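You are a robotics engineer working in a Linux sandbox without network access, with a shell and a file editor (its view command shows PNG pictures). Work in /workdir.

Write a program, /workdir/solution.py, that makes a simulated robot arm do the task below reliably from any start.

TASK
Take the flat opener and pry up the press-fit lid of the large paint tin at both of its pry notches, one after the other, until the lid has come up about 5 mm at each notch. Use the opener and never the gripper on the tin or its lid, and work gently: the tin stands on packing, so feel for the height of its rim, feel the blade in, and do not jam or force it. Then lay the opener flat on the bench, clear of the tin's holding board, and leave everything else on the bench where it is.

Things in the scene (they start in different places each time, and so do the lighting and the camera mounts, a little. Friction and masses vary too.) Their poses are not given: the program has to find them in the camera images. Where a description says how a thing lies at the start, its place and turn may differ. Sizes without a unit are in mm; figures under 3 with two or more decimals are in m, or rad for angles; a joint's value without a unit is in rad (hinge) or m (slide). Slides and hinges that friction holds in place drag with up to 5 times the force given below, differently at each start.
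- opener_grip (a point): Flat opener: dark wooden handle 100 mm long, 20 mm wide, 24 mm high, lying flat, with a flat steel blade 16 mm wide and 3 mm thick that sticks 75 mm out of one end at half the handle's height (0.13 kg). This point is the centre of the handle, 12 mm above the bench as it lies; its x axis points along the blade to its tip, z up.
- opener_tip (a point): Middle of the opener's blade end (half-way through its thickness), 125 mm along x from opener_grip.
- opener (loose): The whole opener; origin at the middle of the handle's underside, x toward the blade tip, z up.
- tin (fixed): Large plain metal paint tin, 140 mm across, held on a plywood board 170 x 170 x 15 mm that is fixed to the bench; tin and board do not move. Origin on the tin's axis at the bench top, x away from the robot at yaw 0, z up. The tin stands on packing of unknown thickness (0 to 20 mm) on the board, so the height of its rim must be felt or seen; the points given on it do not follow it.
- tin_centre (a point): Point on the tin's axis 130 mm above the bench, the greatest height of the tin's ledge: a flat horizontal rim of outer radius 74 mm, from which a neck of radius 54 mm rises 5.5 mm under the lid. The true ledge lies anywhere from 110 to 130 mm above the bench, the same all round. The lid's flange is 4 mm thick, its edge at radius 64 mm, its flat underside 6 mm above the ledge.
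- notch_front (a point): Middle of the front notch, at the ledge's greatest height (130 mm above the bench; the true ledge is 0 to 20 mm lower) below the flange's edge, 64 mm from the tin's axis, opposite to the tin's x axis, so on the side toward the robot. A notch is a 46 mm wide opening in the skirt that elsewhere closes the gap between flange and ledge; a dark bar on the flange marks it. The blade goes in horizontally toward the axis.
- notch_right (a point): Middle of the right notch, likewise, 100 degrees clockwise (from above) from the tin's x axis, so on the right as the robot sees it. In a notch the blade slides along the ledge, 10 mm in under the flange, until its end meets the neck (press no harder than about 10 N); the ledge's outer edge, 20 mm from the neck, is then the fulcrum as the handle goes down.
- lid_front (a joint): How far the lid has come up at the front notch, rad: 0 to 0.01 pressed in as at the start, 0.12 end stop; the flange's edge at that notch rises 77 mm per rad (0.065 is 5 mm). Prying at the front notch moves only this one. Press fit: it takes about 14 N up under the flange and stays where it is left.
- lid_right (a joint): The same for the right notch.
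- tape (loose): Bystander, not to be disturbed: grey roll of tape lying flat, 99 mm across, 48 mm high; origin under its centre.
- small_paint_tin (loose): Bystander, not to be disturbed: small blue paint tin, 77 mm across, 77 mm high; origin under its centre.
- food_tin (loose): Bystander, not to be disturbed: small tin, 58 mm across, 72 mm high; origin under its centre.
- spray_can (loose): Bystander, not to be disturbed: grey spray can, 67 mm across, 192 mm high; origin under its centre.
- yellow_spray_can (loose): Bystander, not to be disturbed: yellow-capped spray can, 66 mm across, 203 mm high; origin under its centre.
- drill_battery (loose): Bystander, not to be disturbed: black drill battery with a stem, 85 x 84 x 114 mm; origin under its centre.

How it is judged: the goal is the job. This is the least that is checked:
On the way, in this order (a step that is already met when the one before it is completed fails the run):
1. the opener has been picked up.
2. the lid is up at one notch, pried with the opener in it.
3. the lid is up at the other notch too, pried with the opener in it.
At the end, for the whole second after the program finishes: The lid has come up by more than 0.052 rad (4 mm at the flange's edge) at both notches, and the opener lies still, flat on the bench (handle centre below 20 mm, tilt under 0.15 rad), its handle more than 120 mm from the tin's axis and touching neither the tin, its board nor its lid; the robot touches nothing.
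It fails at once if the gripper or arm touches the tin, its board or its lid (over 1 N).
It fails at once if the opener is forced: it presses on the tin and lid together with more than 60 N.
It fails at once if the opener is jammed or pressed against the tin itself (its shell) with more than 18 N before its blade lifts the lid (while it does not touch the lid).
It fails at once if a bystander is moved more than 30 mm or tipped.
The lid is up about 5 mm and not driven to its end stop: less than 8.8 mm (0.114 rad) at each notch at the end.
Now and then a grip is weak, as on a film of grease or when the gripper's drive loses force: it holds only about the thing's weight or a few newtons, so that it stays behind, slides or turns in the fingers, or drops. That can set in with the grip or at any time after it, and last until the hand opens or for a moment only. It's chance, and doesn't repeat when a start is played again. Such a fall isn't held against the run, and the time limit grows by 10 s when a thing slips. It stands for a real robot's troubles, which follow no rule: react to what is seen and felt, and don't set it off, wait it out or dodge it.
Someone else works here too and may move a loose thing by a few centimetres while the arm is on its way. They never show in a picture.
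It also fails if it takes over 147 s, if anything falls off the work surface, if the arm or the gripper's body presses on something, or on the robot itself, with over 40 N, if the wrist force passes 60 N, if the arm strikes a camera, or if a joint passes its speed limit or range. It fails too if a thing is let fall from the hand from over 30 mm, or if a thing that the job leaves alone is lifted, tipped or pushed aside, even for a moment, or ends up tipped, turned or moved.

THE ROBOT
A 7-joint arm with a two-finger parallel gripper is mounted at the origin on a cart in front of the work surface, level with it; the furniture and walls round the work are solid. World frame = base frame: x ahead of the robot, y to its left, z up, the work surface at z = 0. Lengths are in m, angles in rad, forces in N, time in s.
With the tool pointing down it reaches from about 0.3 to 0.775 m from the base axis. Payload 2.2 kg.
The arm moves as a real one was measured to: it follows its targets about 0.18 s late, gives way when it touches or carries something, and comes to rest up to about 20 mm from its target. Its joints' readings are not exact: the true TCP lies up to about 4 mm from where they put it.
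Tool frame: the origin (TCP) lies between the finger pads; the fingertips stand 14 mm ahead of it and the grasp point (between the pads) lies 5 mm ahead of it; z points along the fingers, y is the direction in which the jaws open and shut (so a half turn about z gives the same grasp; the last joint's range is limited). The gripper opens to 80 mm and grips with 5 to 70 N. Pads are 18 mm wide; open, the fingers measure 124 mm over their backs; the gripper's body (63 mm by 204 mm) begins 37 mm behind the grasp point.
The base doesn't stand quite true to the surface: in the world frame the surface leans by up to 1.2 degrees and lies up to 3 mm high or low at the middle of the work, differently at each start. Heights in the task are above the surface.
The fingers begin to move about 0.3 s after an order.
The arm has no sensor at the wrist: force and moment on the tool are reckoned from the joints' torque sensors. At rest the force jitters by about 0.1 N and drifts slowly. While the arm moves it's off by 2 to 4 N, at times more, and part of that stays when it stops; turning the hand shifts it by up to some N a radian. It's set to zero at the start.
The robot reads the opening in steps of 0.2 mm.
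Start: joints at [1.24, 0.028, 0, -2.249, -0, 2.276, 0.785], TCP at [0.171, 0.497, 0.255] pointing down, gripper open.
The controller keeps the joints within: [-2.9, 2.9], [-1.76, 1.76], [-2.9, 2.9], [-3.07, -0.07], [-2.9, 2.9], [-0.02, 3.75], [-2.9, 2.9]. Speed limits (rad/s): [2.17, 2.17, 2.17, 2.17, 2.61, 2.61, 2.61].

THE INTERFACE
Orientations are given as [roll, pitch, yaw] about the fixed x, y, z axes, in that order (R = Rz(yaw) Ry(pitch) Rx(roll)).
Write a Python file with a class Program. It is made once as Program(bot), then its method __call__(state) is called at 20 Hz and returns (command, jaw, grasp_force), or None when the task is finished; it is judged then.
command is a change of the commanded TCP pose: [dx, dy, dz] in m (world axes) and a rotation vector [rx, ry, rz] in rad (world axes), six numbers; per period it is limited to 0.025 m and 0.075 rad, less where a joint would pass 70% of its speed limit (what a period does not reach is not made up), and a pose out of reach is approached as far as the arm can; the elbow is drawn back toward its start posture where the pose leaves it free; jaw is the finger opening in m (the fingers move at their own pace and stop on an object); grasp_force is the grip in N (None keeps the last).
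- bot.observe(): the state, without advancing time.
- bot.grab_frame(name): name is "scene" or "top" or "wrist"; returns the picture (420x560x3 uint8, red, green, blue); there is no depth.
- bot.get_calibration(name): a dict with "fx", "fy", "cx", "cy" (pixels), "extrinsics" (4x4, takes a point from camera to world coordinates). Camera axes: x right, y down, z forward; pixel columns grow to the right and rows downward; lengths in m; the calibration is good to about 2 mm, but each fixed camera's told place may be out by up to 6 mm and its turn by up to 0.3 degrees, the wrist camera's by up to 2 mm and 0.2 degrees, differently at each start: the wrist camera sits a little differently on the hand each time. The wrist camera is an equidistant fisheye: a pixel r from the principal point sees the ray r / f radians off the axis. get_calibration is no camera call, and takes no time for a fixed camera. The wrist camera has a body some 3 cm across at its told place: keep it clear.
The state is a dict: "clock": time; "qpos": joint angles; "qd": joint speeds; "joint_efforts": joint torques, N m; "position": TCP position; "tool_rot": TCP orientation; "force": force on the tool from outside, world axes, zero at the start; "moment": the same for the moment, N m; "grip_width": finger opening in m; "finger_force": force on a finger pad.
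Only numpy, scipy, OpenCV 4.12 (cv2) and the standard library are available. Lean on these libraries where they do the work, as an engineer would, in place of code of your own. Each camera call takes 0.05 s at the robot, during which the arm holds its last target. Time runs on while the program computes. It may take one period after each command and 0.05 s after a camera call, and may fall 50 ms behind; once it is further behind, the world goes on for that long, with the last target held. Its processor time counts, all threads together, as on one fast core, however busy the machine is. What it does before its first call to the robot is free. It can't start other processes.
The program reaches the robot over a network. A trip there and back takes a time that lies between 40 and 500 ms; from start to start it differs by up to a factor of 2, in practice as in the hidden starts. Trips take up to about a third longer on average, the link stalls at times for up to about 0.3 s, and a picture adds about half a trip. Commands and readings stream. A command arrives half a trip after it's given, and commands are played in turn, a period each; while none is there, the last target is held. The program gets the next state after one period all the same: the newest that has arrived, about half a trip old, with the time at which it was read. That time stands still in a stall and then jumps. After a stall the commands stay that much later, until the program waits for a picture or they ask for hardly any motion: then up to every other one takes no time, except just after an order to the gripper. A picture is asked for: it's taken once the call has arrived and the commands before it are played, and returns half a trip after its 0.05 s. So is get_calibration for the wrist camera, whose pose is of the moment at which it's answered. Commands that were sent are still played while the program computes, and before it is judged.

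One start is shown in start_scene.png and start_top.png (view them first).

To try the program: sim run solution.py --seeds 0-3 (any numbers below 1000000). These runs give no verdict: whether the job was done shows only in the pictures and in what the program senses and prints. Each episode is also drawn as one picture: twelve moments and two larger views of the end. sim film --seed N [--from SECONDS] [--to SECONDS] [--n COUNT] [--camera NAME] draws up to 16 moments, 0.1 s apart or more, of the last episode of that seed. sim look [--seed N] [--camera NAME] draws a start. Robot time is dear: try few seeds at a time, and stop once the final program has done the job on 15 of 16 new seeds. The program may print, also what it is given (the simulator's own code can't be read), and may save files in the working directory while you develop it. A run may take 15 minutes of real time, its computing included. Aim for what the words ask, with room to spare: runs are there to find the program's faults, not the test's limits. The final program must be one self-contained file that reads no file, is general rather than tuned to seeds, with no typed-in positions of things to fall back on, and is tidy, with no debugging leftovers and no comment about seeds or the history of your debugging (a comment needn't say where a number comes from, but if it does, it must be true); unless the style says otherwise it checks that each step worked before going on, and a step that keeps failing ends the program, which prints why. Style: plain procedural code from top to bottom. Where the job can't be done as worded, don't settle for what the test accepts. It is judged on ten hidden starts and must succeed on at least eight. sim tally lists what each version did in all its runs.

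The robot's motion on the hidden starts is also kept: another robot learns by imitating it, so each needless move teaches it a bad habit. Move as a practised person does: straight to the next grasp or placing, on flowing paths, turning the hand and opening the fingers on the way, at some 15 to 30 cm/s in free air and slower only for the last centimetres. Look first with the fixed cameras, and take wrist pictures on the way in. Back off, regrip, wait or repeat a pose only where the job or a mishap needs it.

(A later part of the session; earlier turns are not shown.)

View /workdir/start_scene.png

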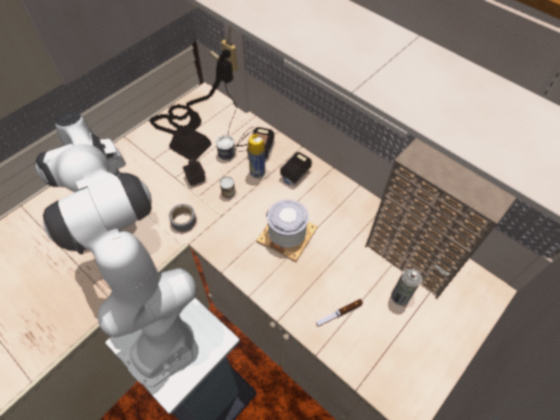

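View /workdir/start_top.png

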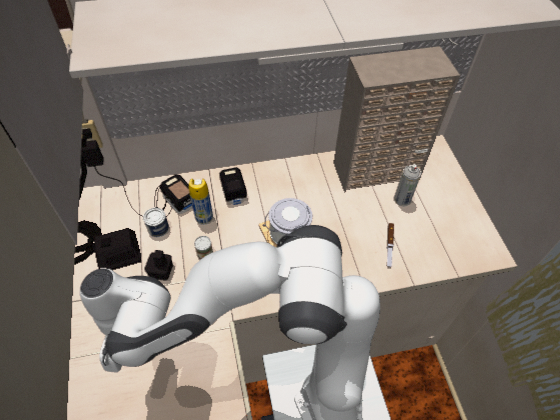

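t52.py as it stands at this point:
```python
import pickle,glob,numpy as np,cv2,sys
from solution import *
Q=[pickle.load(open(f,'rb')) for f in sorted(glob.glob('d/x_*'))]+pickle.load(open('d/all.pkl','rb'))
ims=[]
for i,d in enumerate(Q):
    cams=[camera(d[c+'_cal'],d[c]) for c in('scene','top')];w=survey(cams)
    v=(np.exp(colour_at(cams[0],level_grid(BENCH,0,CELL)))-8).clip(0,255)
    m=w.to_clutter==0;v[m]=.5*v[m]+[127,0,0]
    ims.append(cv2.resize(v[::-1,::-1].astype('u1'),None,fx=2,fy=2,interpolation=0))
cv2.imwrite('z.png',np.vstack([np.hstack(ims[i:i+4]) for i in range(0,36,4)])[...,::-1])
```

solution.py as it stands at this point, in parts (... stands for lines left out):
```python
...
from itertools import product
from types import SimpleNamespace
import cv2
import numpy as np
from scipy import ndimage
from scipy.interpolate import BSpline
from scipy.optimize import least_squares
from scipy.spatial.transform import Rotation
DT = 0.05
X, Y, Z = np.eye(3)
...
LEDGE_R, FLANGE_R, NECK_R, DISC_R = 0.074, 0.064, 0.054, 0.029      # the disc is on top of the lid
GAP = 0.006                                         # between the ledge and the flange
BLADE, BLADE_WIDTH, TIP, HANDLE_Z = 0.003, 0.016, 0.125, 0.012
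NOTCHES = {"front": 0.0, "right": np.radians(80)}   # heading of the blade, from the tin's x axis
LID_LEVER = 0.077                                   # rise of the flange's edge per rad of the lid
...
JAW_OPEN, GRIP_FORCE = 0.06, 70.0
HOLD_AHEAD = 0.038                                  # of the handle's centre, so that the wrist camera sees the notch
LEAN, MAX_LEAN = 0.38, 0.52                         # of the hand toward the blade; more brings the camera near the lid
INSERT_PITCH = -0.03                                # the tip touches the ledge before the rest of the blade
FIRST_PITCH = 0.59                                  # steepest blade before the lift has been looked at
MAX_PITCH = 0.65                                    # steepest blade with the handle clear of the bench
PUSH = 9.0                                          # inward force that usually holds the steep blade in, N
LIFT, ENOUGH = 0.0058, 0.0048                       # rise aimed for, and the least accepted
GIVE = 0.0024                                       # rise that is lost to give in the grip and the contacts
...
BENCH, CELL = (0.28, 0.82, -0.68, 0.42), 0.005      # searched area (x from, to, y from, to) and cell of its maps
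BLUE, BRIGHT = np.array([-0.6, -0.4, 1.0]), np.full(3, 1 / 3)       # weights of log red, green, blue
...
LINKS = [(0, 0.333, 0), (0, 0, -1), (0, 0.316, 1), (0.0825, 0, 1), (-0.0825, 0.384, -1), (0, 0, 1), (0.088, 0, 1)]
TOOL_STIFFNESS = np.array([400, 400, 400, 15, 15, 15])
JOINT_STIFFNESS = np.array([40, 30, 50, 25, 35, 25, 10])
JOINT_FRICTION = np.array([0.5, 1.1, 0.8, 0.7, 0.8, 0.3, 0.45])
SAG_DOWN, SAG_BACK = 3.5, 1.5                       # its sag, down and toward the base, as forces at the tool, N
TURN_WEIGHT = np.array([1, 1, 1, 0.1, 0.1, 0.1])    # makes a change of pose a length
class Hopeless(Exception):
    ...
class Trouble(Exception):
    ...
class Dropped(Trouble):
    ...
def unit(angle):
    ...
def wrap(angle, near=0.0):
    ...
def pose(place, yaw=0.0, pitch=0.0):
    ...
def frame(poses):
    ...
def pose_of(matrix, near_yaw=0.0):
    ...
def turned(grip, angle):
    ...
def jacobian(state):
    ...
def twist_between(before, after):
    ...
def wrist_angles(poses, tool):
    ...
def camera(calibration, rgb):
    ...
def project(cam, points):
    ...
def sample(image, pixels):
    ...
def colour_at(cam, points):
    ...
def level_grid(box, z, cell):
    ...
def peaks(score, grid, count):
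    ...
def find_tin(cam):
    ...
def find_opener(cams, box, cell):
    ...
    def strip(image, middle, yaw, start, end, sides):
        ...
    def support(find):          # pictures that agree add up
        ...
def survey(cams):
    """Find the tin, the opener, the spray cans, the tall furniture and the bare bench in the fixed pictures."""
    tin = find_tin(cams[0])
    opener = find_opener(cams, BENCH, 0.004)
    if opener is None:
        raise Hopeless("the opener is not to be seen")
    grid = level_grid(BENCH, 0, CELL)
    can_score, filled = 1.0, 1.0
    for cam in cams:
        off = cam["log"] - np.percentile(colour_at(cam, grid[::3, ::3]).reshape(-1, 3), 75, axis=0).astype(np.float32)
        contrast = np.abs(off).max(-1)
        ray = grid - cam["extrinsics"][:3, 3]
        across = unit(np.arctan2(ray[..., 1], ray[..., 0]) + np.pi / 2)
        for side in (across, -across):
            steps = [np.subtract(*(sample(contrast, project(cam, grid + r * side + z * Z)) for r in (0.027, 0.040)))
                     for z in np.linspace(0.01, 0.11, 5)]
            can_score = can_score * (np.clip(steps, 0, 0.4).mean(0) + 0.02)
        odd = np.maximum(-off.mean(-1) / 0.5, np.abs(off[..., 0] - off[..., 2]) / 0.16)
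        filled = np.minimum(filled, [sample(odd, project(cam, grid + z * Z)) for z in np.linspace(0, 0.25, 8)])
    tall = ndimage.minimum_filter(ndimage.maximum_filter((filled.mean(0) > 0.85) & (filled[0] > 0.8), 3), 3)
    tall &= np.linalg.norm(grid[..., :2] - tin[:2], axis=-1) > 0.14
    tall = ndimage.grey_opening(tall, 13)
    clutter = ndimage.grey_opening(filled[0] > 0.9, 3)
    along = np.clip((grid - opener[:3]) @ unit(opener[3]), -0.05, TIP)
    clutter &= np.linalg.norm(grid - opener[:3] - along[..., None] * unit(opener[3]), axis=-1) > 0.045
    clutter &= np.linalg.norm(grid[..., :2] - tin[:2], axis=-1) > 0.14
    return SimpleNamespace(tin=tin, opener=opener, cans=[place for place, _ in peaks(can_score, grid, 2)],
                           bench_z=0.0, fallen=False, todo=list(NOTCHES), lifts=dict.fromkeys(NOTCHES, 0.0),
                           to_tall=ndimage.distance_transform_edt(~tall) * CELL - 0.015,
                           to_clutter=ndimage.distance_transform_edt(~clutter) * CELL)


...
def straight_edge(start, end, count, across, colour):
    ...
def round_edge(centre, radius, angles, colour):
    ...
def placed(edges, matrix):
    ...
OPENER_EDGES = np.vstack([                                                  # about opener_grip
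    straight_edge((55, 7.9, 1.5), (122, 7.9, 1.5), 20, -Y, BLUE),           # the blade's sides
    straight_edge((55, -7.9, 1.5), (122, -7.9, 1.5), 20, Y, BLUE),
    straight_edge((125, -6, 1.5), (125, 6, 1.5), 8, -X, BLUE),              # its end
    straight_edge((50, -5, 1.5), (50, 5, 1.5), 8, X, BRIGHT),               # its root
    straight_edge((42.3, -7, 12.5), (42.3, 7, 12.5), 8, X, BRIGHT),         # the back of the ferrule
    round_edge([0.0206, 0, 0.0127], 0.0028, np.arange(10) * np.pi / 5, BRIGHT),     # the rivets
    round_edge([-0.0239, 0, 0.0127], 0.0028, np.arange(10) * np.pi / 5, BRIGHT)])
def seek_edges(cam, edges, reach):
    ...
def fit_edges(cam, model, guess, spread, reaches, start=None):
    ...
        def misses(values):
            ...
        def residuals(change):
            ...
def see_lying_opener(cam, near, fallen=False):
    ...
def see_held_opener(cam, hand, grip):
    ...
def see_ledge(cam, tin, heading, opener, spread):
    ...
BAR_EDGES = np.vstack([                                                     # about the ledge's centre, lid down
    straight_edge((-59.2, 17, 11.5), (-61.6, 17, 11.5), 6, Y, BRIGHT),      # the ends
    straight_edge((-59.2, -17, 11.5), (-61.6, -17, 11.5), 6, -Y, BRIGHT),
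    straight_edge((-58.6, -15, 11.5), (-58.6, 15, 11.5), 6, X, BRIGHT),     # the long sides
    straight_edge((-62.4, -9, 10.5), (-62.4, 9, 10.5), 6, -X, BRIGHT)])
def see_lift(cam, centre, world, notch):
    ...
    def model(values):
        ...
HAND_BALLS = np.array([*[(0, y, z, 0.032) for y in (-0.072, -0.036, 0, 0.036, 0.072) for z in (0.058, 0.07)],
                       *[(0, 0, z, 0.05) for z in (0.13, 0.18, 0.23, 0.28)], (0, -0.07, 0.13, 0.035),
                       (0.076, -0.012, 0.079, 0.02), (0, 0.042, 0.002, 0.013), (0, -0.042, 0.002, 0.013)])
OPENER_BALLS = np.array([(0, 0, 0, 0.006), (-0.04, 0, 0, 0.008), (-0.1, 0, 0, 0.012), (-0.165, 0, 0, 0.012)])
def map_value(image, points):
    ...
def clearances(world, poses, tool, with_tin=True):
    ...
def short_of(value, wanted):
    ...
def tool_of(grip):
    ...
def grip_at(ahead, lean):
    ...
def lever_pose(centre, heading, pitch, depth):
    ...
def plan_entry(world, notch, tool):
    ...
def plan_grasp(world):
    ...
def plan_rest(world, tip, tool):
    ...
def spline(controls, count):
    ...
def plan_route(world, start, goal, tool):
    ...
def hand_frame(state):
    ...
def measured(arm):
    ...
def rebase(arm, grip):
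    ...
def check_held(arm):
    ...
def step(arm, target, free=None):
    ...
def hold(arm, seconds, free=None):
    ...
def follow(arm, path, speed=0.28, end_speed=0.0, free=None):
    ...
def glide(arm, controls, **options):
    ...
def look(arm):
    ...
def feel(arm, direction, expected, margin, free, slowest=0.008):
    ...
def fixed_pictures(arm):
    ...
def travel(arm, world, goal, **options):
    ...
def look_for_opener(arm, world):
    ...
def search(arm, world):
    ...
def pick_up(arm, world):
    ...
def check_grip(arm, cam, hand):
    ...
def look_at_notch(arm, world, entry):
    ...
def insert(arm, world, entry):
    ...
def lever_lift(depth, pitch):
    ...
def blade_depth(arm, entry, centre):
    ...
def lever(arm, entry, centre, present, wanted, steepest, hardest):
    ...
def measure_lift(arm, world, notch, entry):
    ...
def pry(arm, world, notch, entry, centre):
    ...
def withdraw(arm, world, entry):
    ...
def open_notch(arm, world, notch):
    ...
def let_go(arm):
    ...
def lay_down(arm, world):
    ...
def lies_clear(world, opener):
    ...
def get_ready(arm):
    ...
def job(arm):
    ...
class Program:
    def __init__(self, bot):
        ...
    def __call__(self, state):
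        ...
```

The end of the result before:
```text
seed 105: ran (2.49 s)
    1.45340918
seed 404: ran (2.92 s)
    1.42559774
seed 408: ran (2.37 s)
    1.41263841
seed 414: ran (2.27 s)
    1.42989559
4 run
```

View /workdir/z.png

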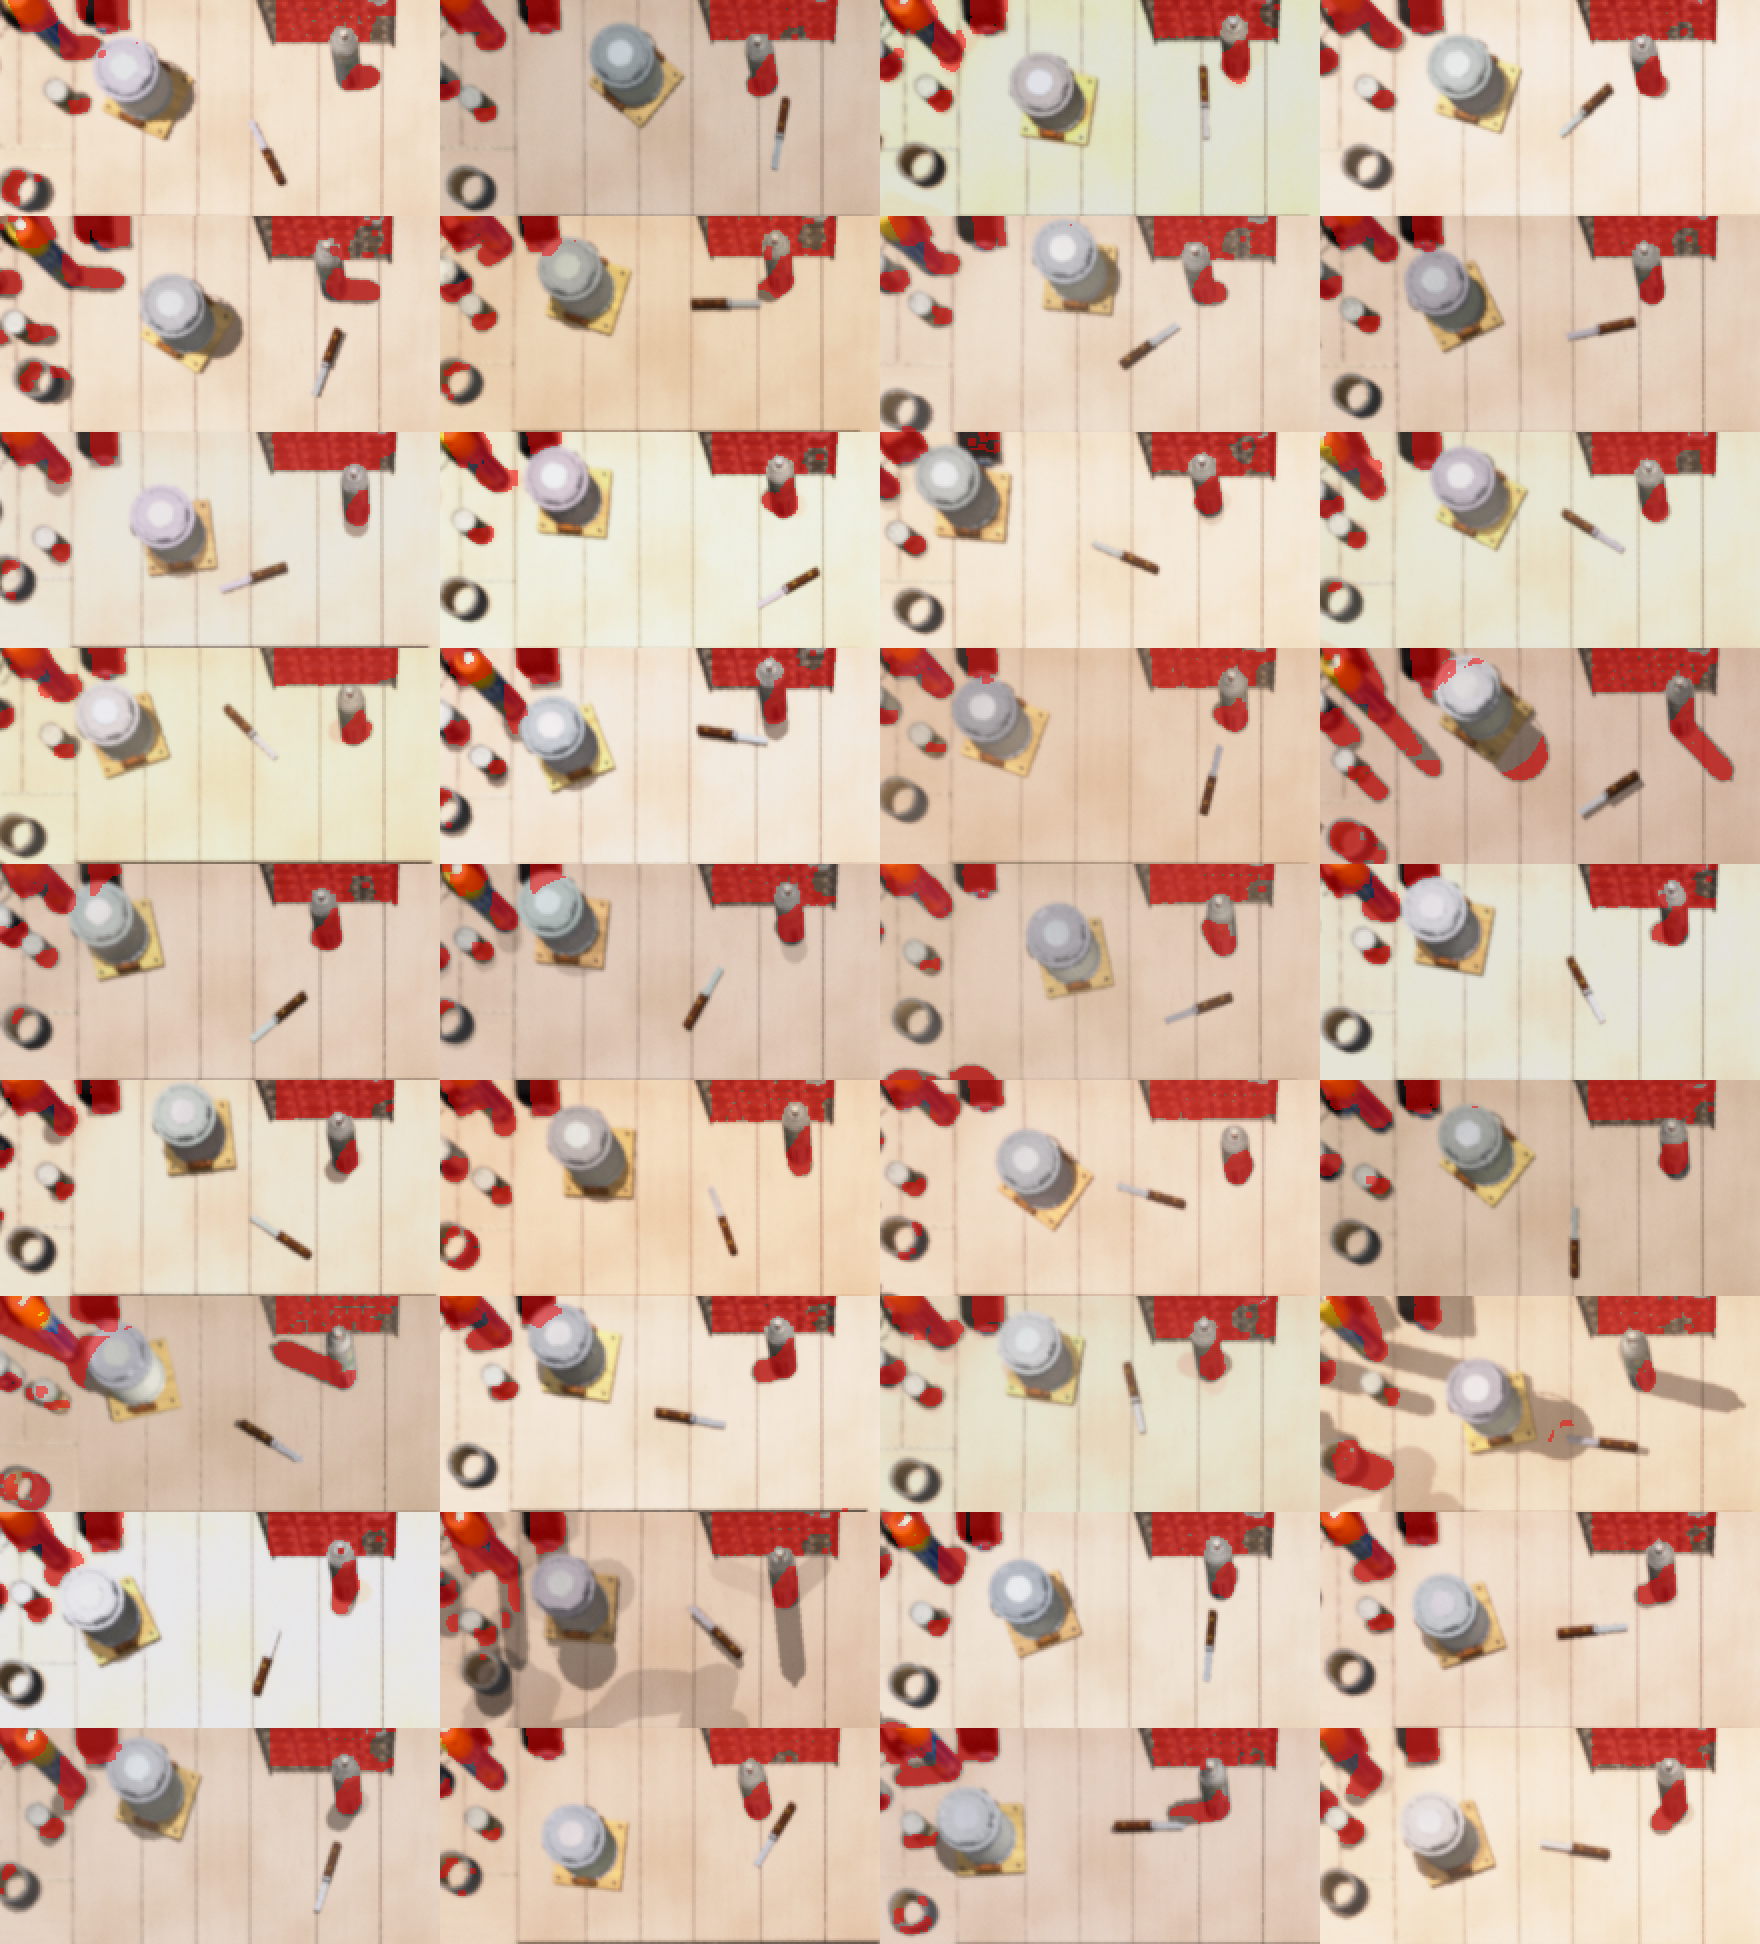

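```bash
cd /workdir && python3 - <<'E'
s=open('solution.py').read()
def rep(a,b):
    global s
    assert s.count(a)==1,a
    s=s.replace(a,b)
rep("    can_score, filled = 1.0, 1.0\n","    can_score, oddness = 1.0, []\n")
rep('''        filled = np.minimum(filled, [sample(odd, project(cam, grid + z * Z)) for z in np.linspace(0, 0.25, 8)])
''','''        oddness.append([sample(odd, project(cam, grid + z * Z)) for z in np.linspace(0, 0.25, 8)])
    filled = np.min(oddness, 0).clip(None, 1)
''')
rep('''    clutter = ndimage.grey_opening(filled[0] > 0.9, 3)
''','''    # The white arm hides some things from the top camera, so a strong mark in the scene camera's picture is enough.
    clutter = ndimage.grey_opening((filled[0] > 0.9) | (oddness[0][0] > 1.3), 3)
''')
open('solution.py','w').write(s)
E
awk 'length>120' solution.py
cat > t52.py <<'E'
import pickle,glob,numpy as np,cv2,sys
import keep5 as K
from solution import *
Q=[pickle.load(open(f,'rb')) for f in sorted(glob.glob('d/x_*'))]+pickle.load(open('d/all.pkl','rb'))
ims=[]
for i,d in enumerate(Q):
    cams=[camera(d[c+'_cal'],d[c]) for c in('scene','top')];w=survey(cams);w0=K.survey(cams);assert np.array_equal(w.to_tall,w0.to_tall)
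    v=(np.exp(colour_at(cams[0],level_grid(BENCH,0,CELL)))-8).clip(0,255)
    m=w.to_clutter==0;v[m]=.5*v[m]+[127,0,0]
    im=cv2.resize(v[::-1,::-1].astype('u1'),None,fx=2,fy=2,interpolation=0)
    px=lambda p:(int((BENCH[3]-p[1])/CELL*2),int((BENCH[1]-p[0])/CELL*2))
    T=tool_of(grip_at(HOLD_AHEAD,LEAN))
    for n in NOTCHES:
        tip=lever_pose(w.tin,w.tin[3]+NOTCHES[n],.1,0)
        for ww,c,t in((w0,(0,200,0),4),(w,(0,0,255),2)):
            r=plan_rest(ww,tip,T);cv2.line(im,px(r),px(r[:3]-.175*unit(r[3])),c,t)
    ims.append(im)
cv2.imwrite('z.png',np.vstack([np.hstack(ims[i:i+4]) for i in range(0,36,4)])[...,::-1])
E
python3 t52.py
```

View /workdir/z.png

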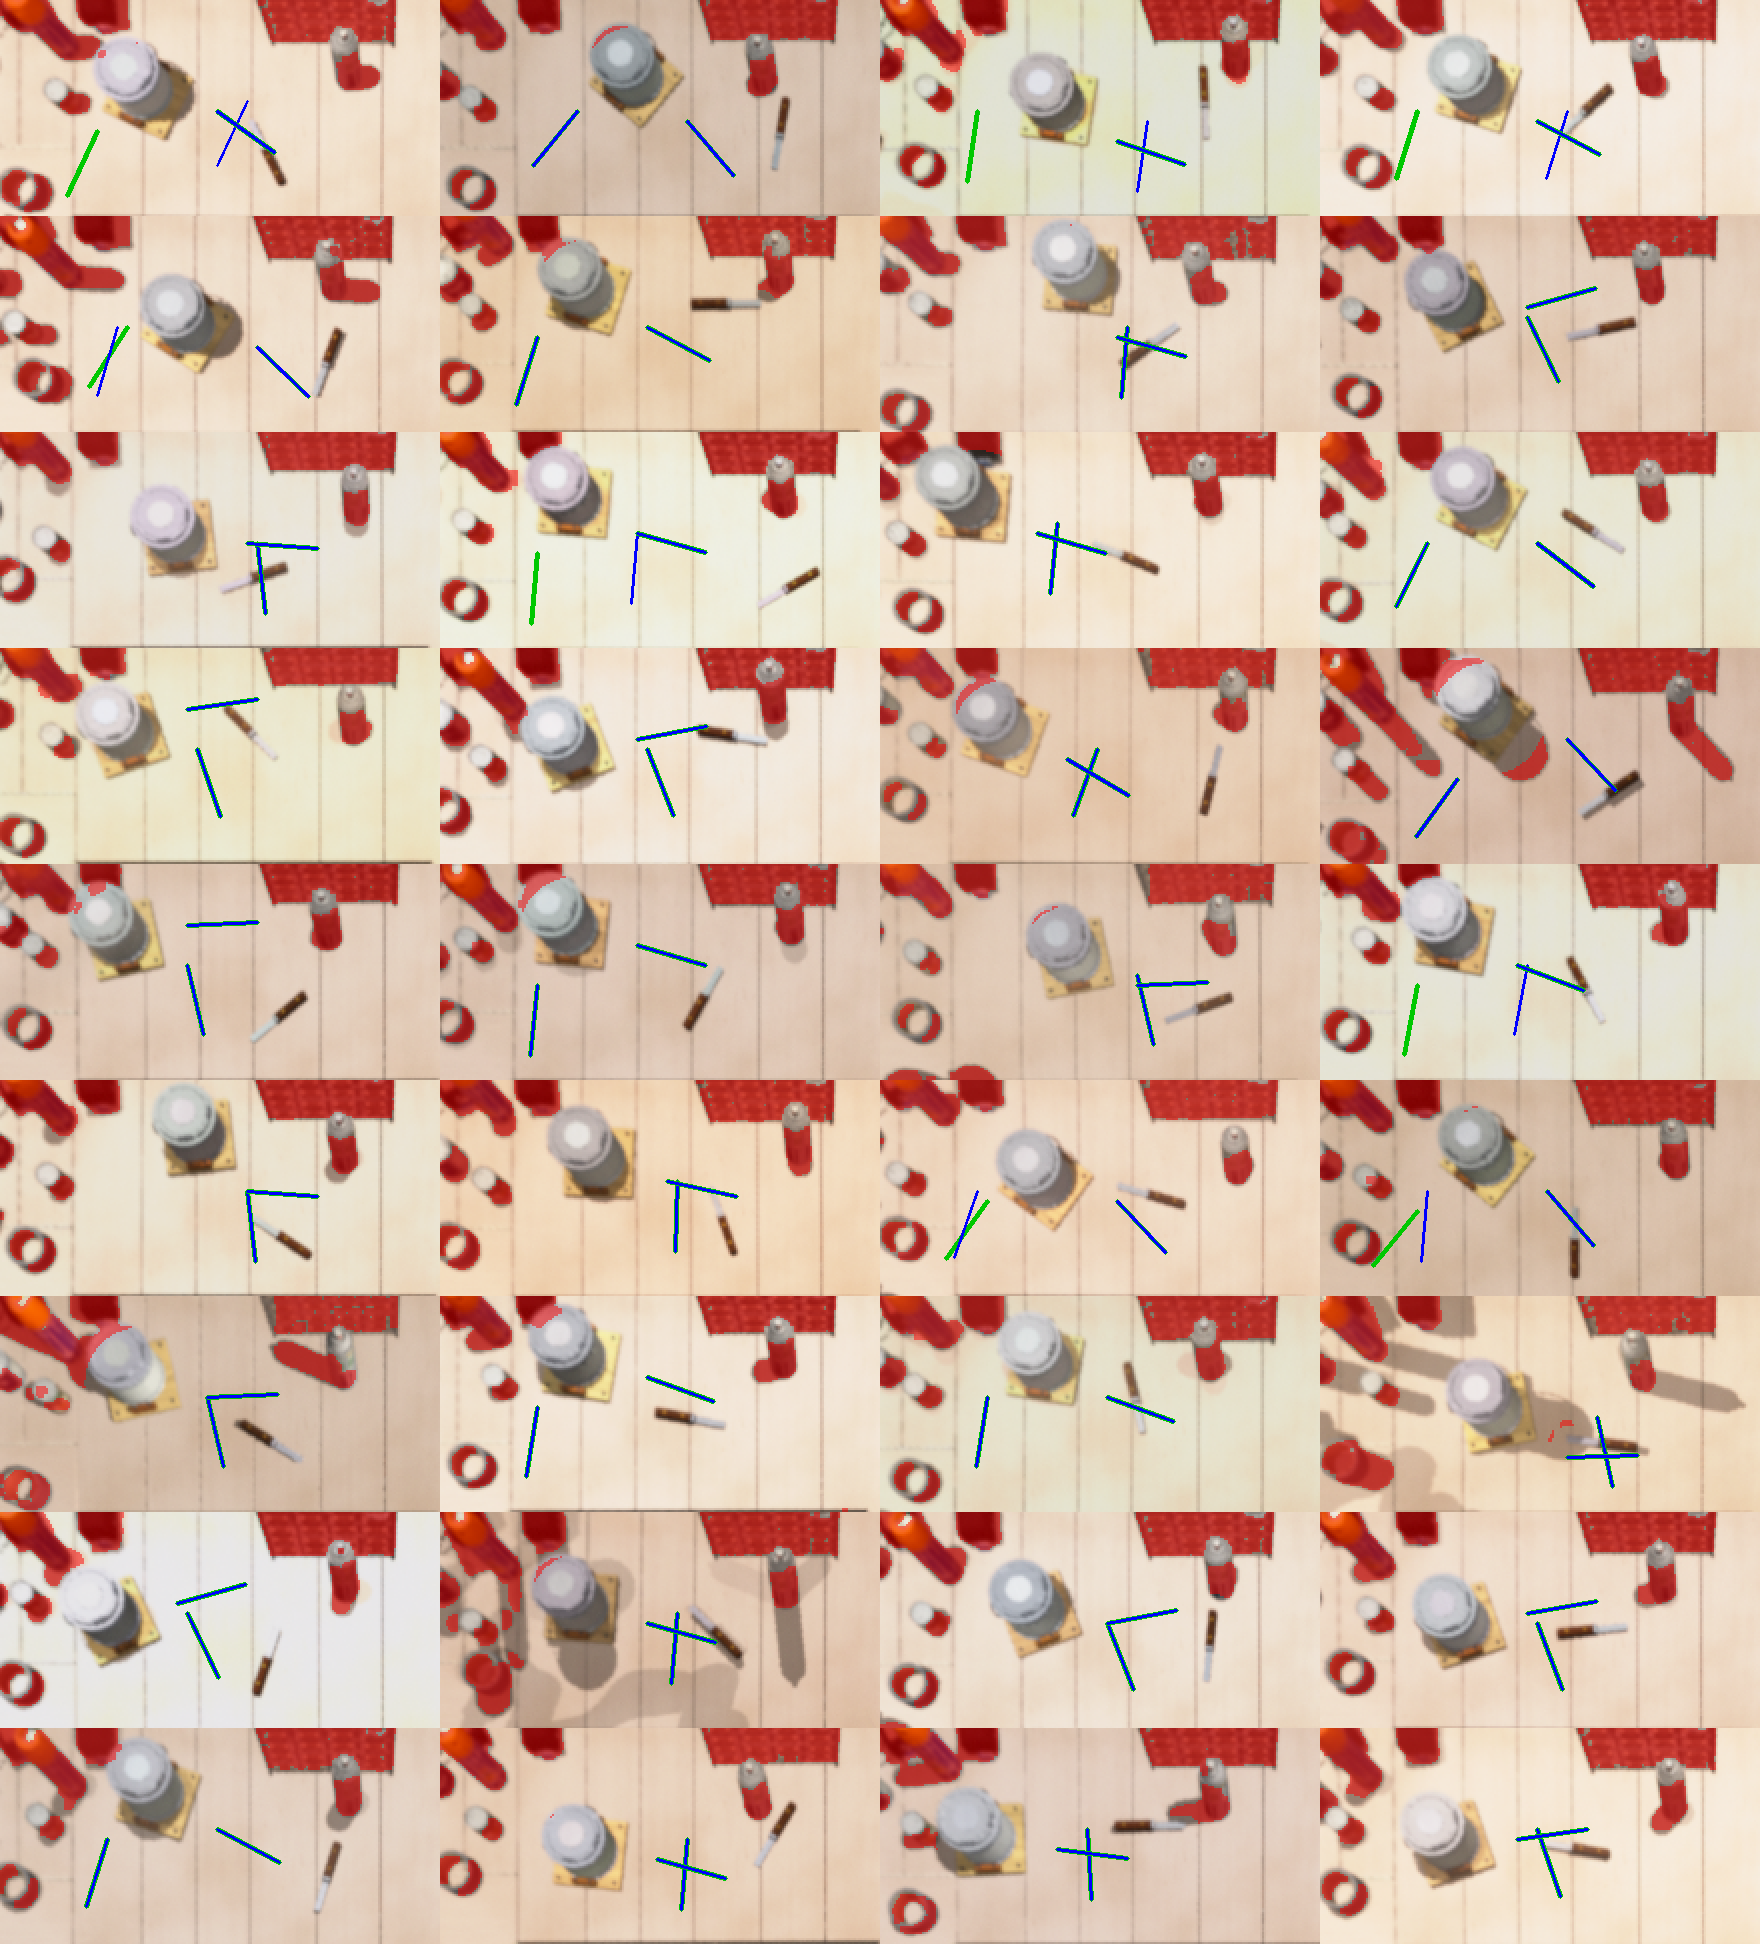

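```bash
cd /workdir && cp solution.py keep6.py; sim run solution.py --seeds 105,500-503 | grep -v -e drawn -e printed; sim tally | tail -1
```

```text
seed 105: ran (45.6 s, 0.6 s of it while the program computed)
  peaks (forces smoothed over 0.04 s; joint_speed as a share of its limit): {'wrist_N': 12.32, 'joint_speed': 0.54}; upsets: ['opener was moved 29 mm at 5.0 s']
    Done. The lid is up by 6.5 mm (front), 5.9 mm (right)
seed 500: ran (46.43 s, 0.5 s of it while the program computed)
  peaks (forces smoothed over 0.04 s; joint_speed as a share of its limit): {'wrist_N': 10.2, 'joint_speed': 0.51}; upsets: ['opener was moved 22 mm at 5.2 s']
    Done. The lid is up by 5.8 mm (front), 6.0 mm (right)
seed 501: ran (44.74 s, 0.49 s of it while the program computed)
  peaks (forces smoothed over 0.04 s; joint_speed as a share of its limit): {'wrist_N': 9.07, 'joint_speed': 0.52}
    Done. The lid is up by 5.1 mm (front), 5.6 mm (right)
seed 502: ran (55.98 s, 0.61 s of it while the program computed)
  peaks (forces smoothed over 0.04 s; joint_speed as a share of its limit): {'wrist_N': 7.78, 'joint_speed': 0.51}; upsets: ['opener was moved 20 mm at 4.9 s']
    At 12.5 s: the opener has slipped in the fingers.
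    Done. The lid is up by 5.6 mm (front), 4.9 mm (right)
seed 503: ran (46.3 s, 0.47 s of it while the program computed)
  peaks (forces smoothed over 0.04 s; joint_speed as a share of its limit): {'wrist_N': 10.19, 'joint_speed': 0.55}
    Done. The lid is up by 5.7 mm (front), 5.8 mm (right)
5 run
version 28, solution.py as it stands: 5 runs, on seeds 105,500-503; peak wrist force 12 N, highest fall 0 mm, largest shift of a thing to be left alone 0 mm
```

```bash
cd /workdir && sim run solution.py --seeds 504-507 | grep -v -e drawn -e printed; sim tally | tail -1
```

```text
seed 504: ran (43.55 s, 0.51 s of it while the program computed)
  peaks (forces smoothed over 0.04 s; joint_speed as a share of its limit): {'wrist_N': 11.46, 'joint_speed': 0.53}
    Done. The lid is up by 5.2 mm (front), 5.3 mm (right)
seed 505: ran (44.73 s, 0.51 s of it while the program computed)
  peaks (forces smoothed over 0.04 s; joint_speed as a share of its limit): {'wrist_N': 10.44, 'joint_speed': 0.46}
    Done. The lid is up by 4.9 mm (front), 6.4 mm (right)
seed 506: ran (46.09 s, 0.41 s of it while the program computed)
  peaks (forces smoothed over 0.04 s; joint_speed as a share of its limit): {'wrist_N': 11.94, 'joint_speed': 0.53}; upsets: ['opener was moved 34 mm at 4.9 s']
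    Done. The lid is up by 5.3 mm (front), 6.4 mm (right)
seed 507: ran (44.79 s, 0.5 s of it while the program computed)
  peaks (forces smoothed over 0.04 s; joint_speed as a share of its limit): {'wrist_N': 10.95, 'joint_speed': 0.68}
    Done. The lid is up by 5.8 mm (front), 6.3 mm (right)
4 run
version 28, solution.py as it stands: 9 runs, on seeds 105,500-507; peak wrist force 12 N, highest fall 0 mm, largest shift of a thing to be left alone 6 mm
```

```bash
cd /workdir && python3 - <<'E'
import cv2,glob,numpy as np
ims=[]
for s in range(504,508):
    im=cv2.imread(glob.glob('pics/film_*_%d.png'%s)[-1]);im=cv2.resize(im,None,fx=.8,fy=.8,interpolation=cv2.INTER_AREA);cv2.putText(im,str(s),(5,885),0,.7,(0,255,255),2);ims.append(im)
cv2.imwrite('z.png',np.vstack([np.hstack(ims[i:i+2]) for i in range(0,4,2)]))
E
```

View /workdir/z.png

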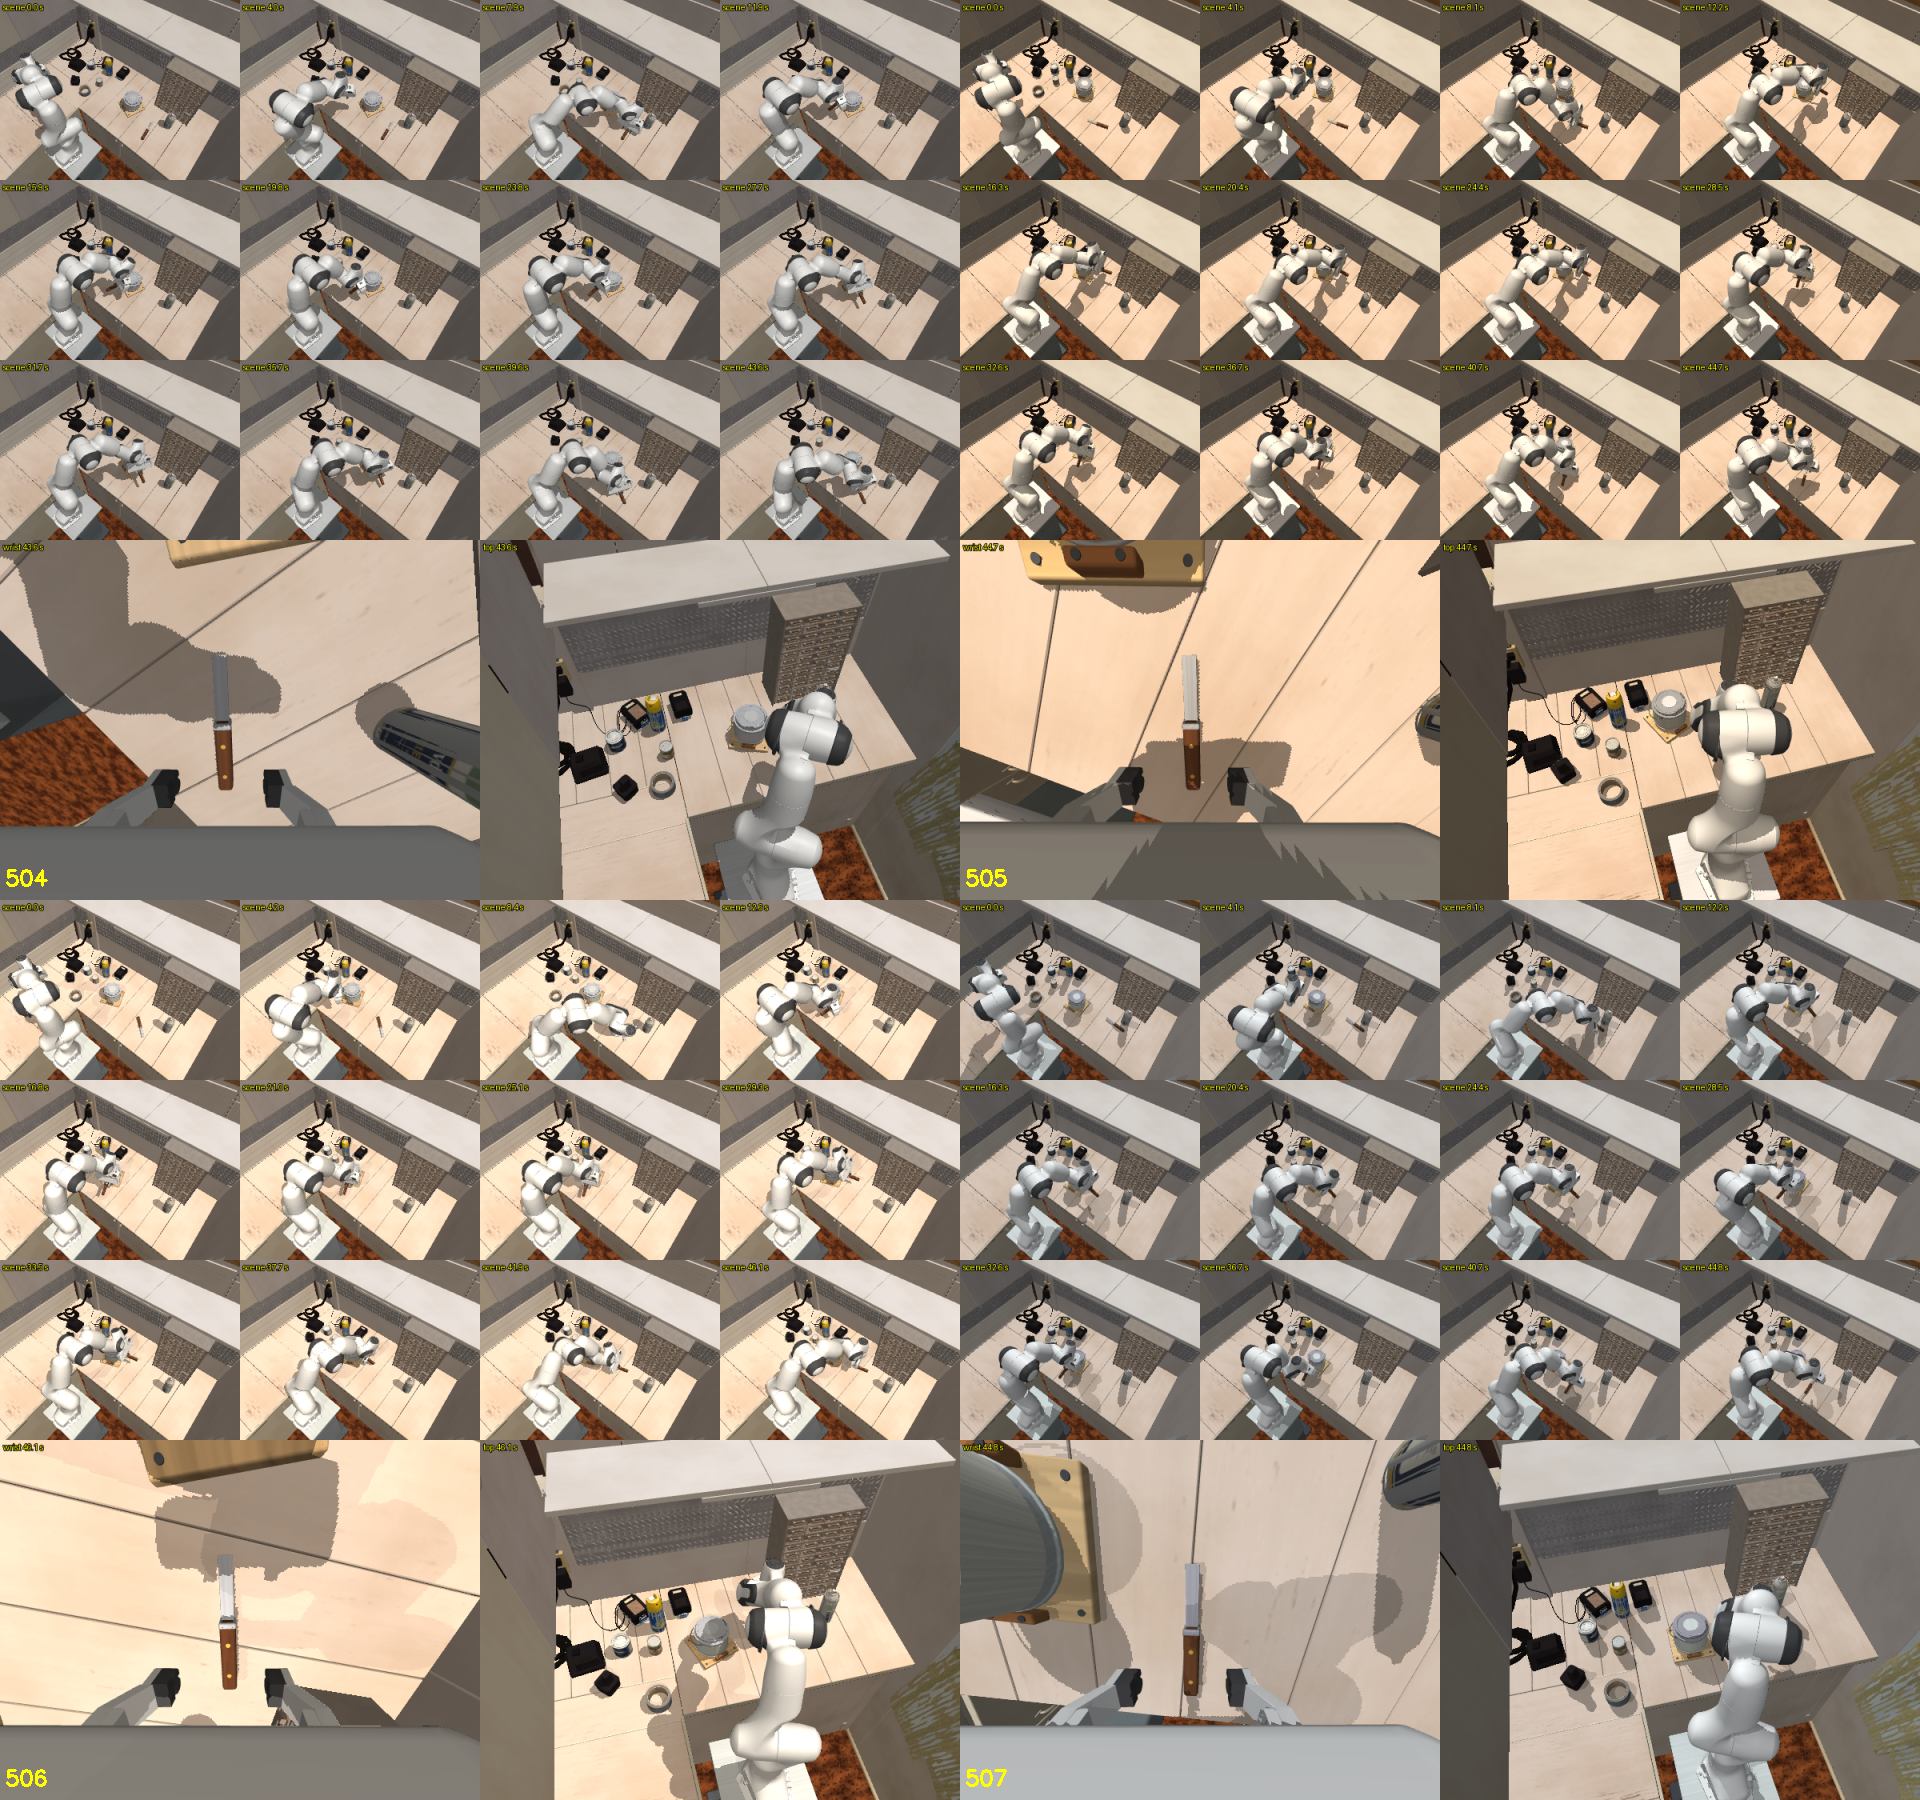

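```bash
cd /workdir && for s in 504 505 506 507; do sim film --seed $s --from 0 --to 20 --n 2 --camera scene; done; python3 - <<'E'
import cv2,glob,numpy as np
ims=[]
for s in range(504,508):
    im=cv2.imread(glob.glob('pics/part_*_%d.png'%s)[-1]);print(im.shape)
    f=cv2.imread(glob.glob('pics/film_*_%d.png'%s)[-1])
    a=f[:225,:300].astype(int);row=[]
    for b in (f[:225,900:1200],f[225:450,900:1200],f[450:675,900:1200]):
        row.append(cv2.resize(np.clip(128+2*(b-a),0,255).astype('u1')[40:180,60:260],None,fx=3,fy=3,interpolation=0))
    ims.append(np.hstack(row))
cv2.imwrite('z.png',np.vstack(ims))
E
```

View /workdir/z.png

```text
picture: /workdir/pics/part_6_504.png
picture: /workdir/pics/part_7_505.png
picture: /workdir/pics/part_8_506.png
picture: /workdir/pics/part_9_507.png
(450, 1200, 3)
(450, 1200, 3)
(450, 1200, 3)
(450, 1200, 3)
```

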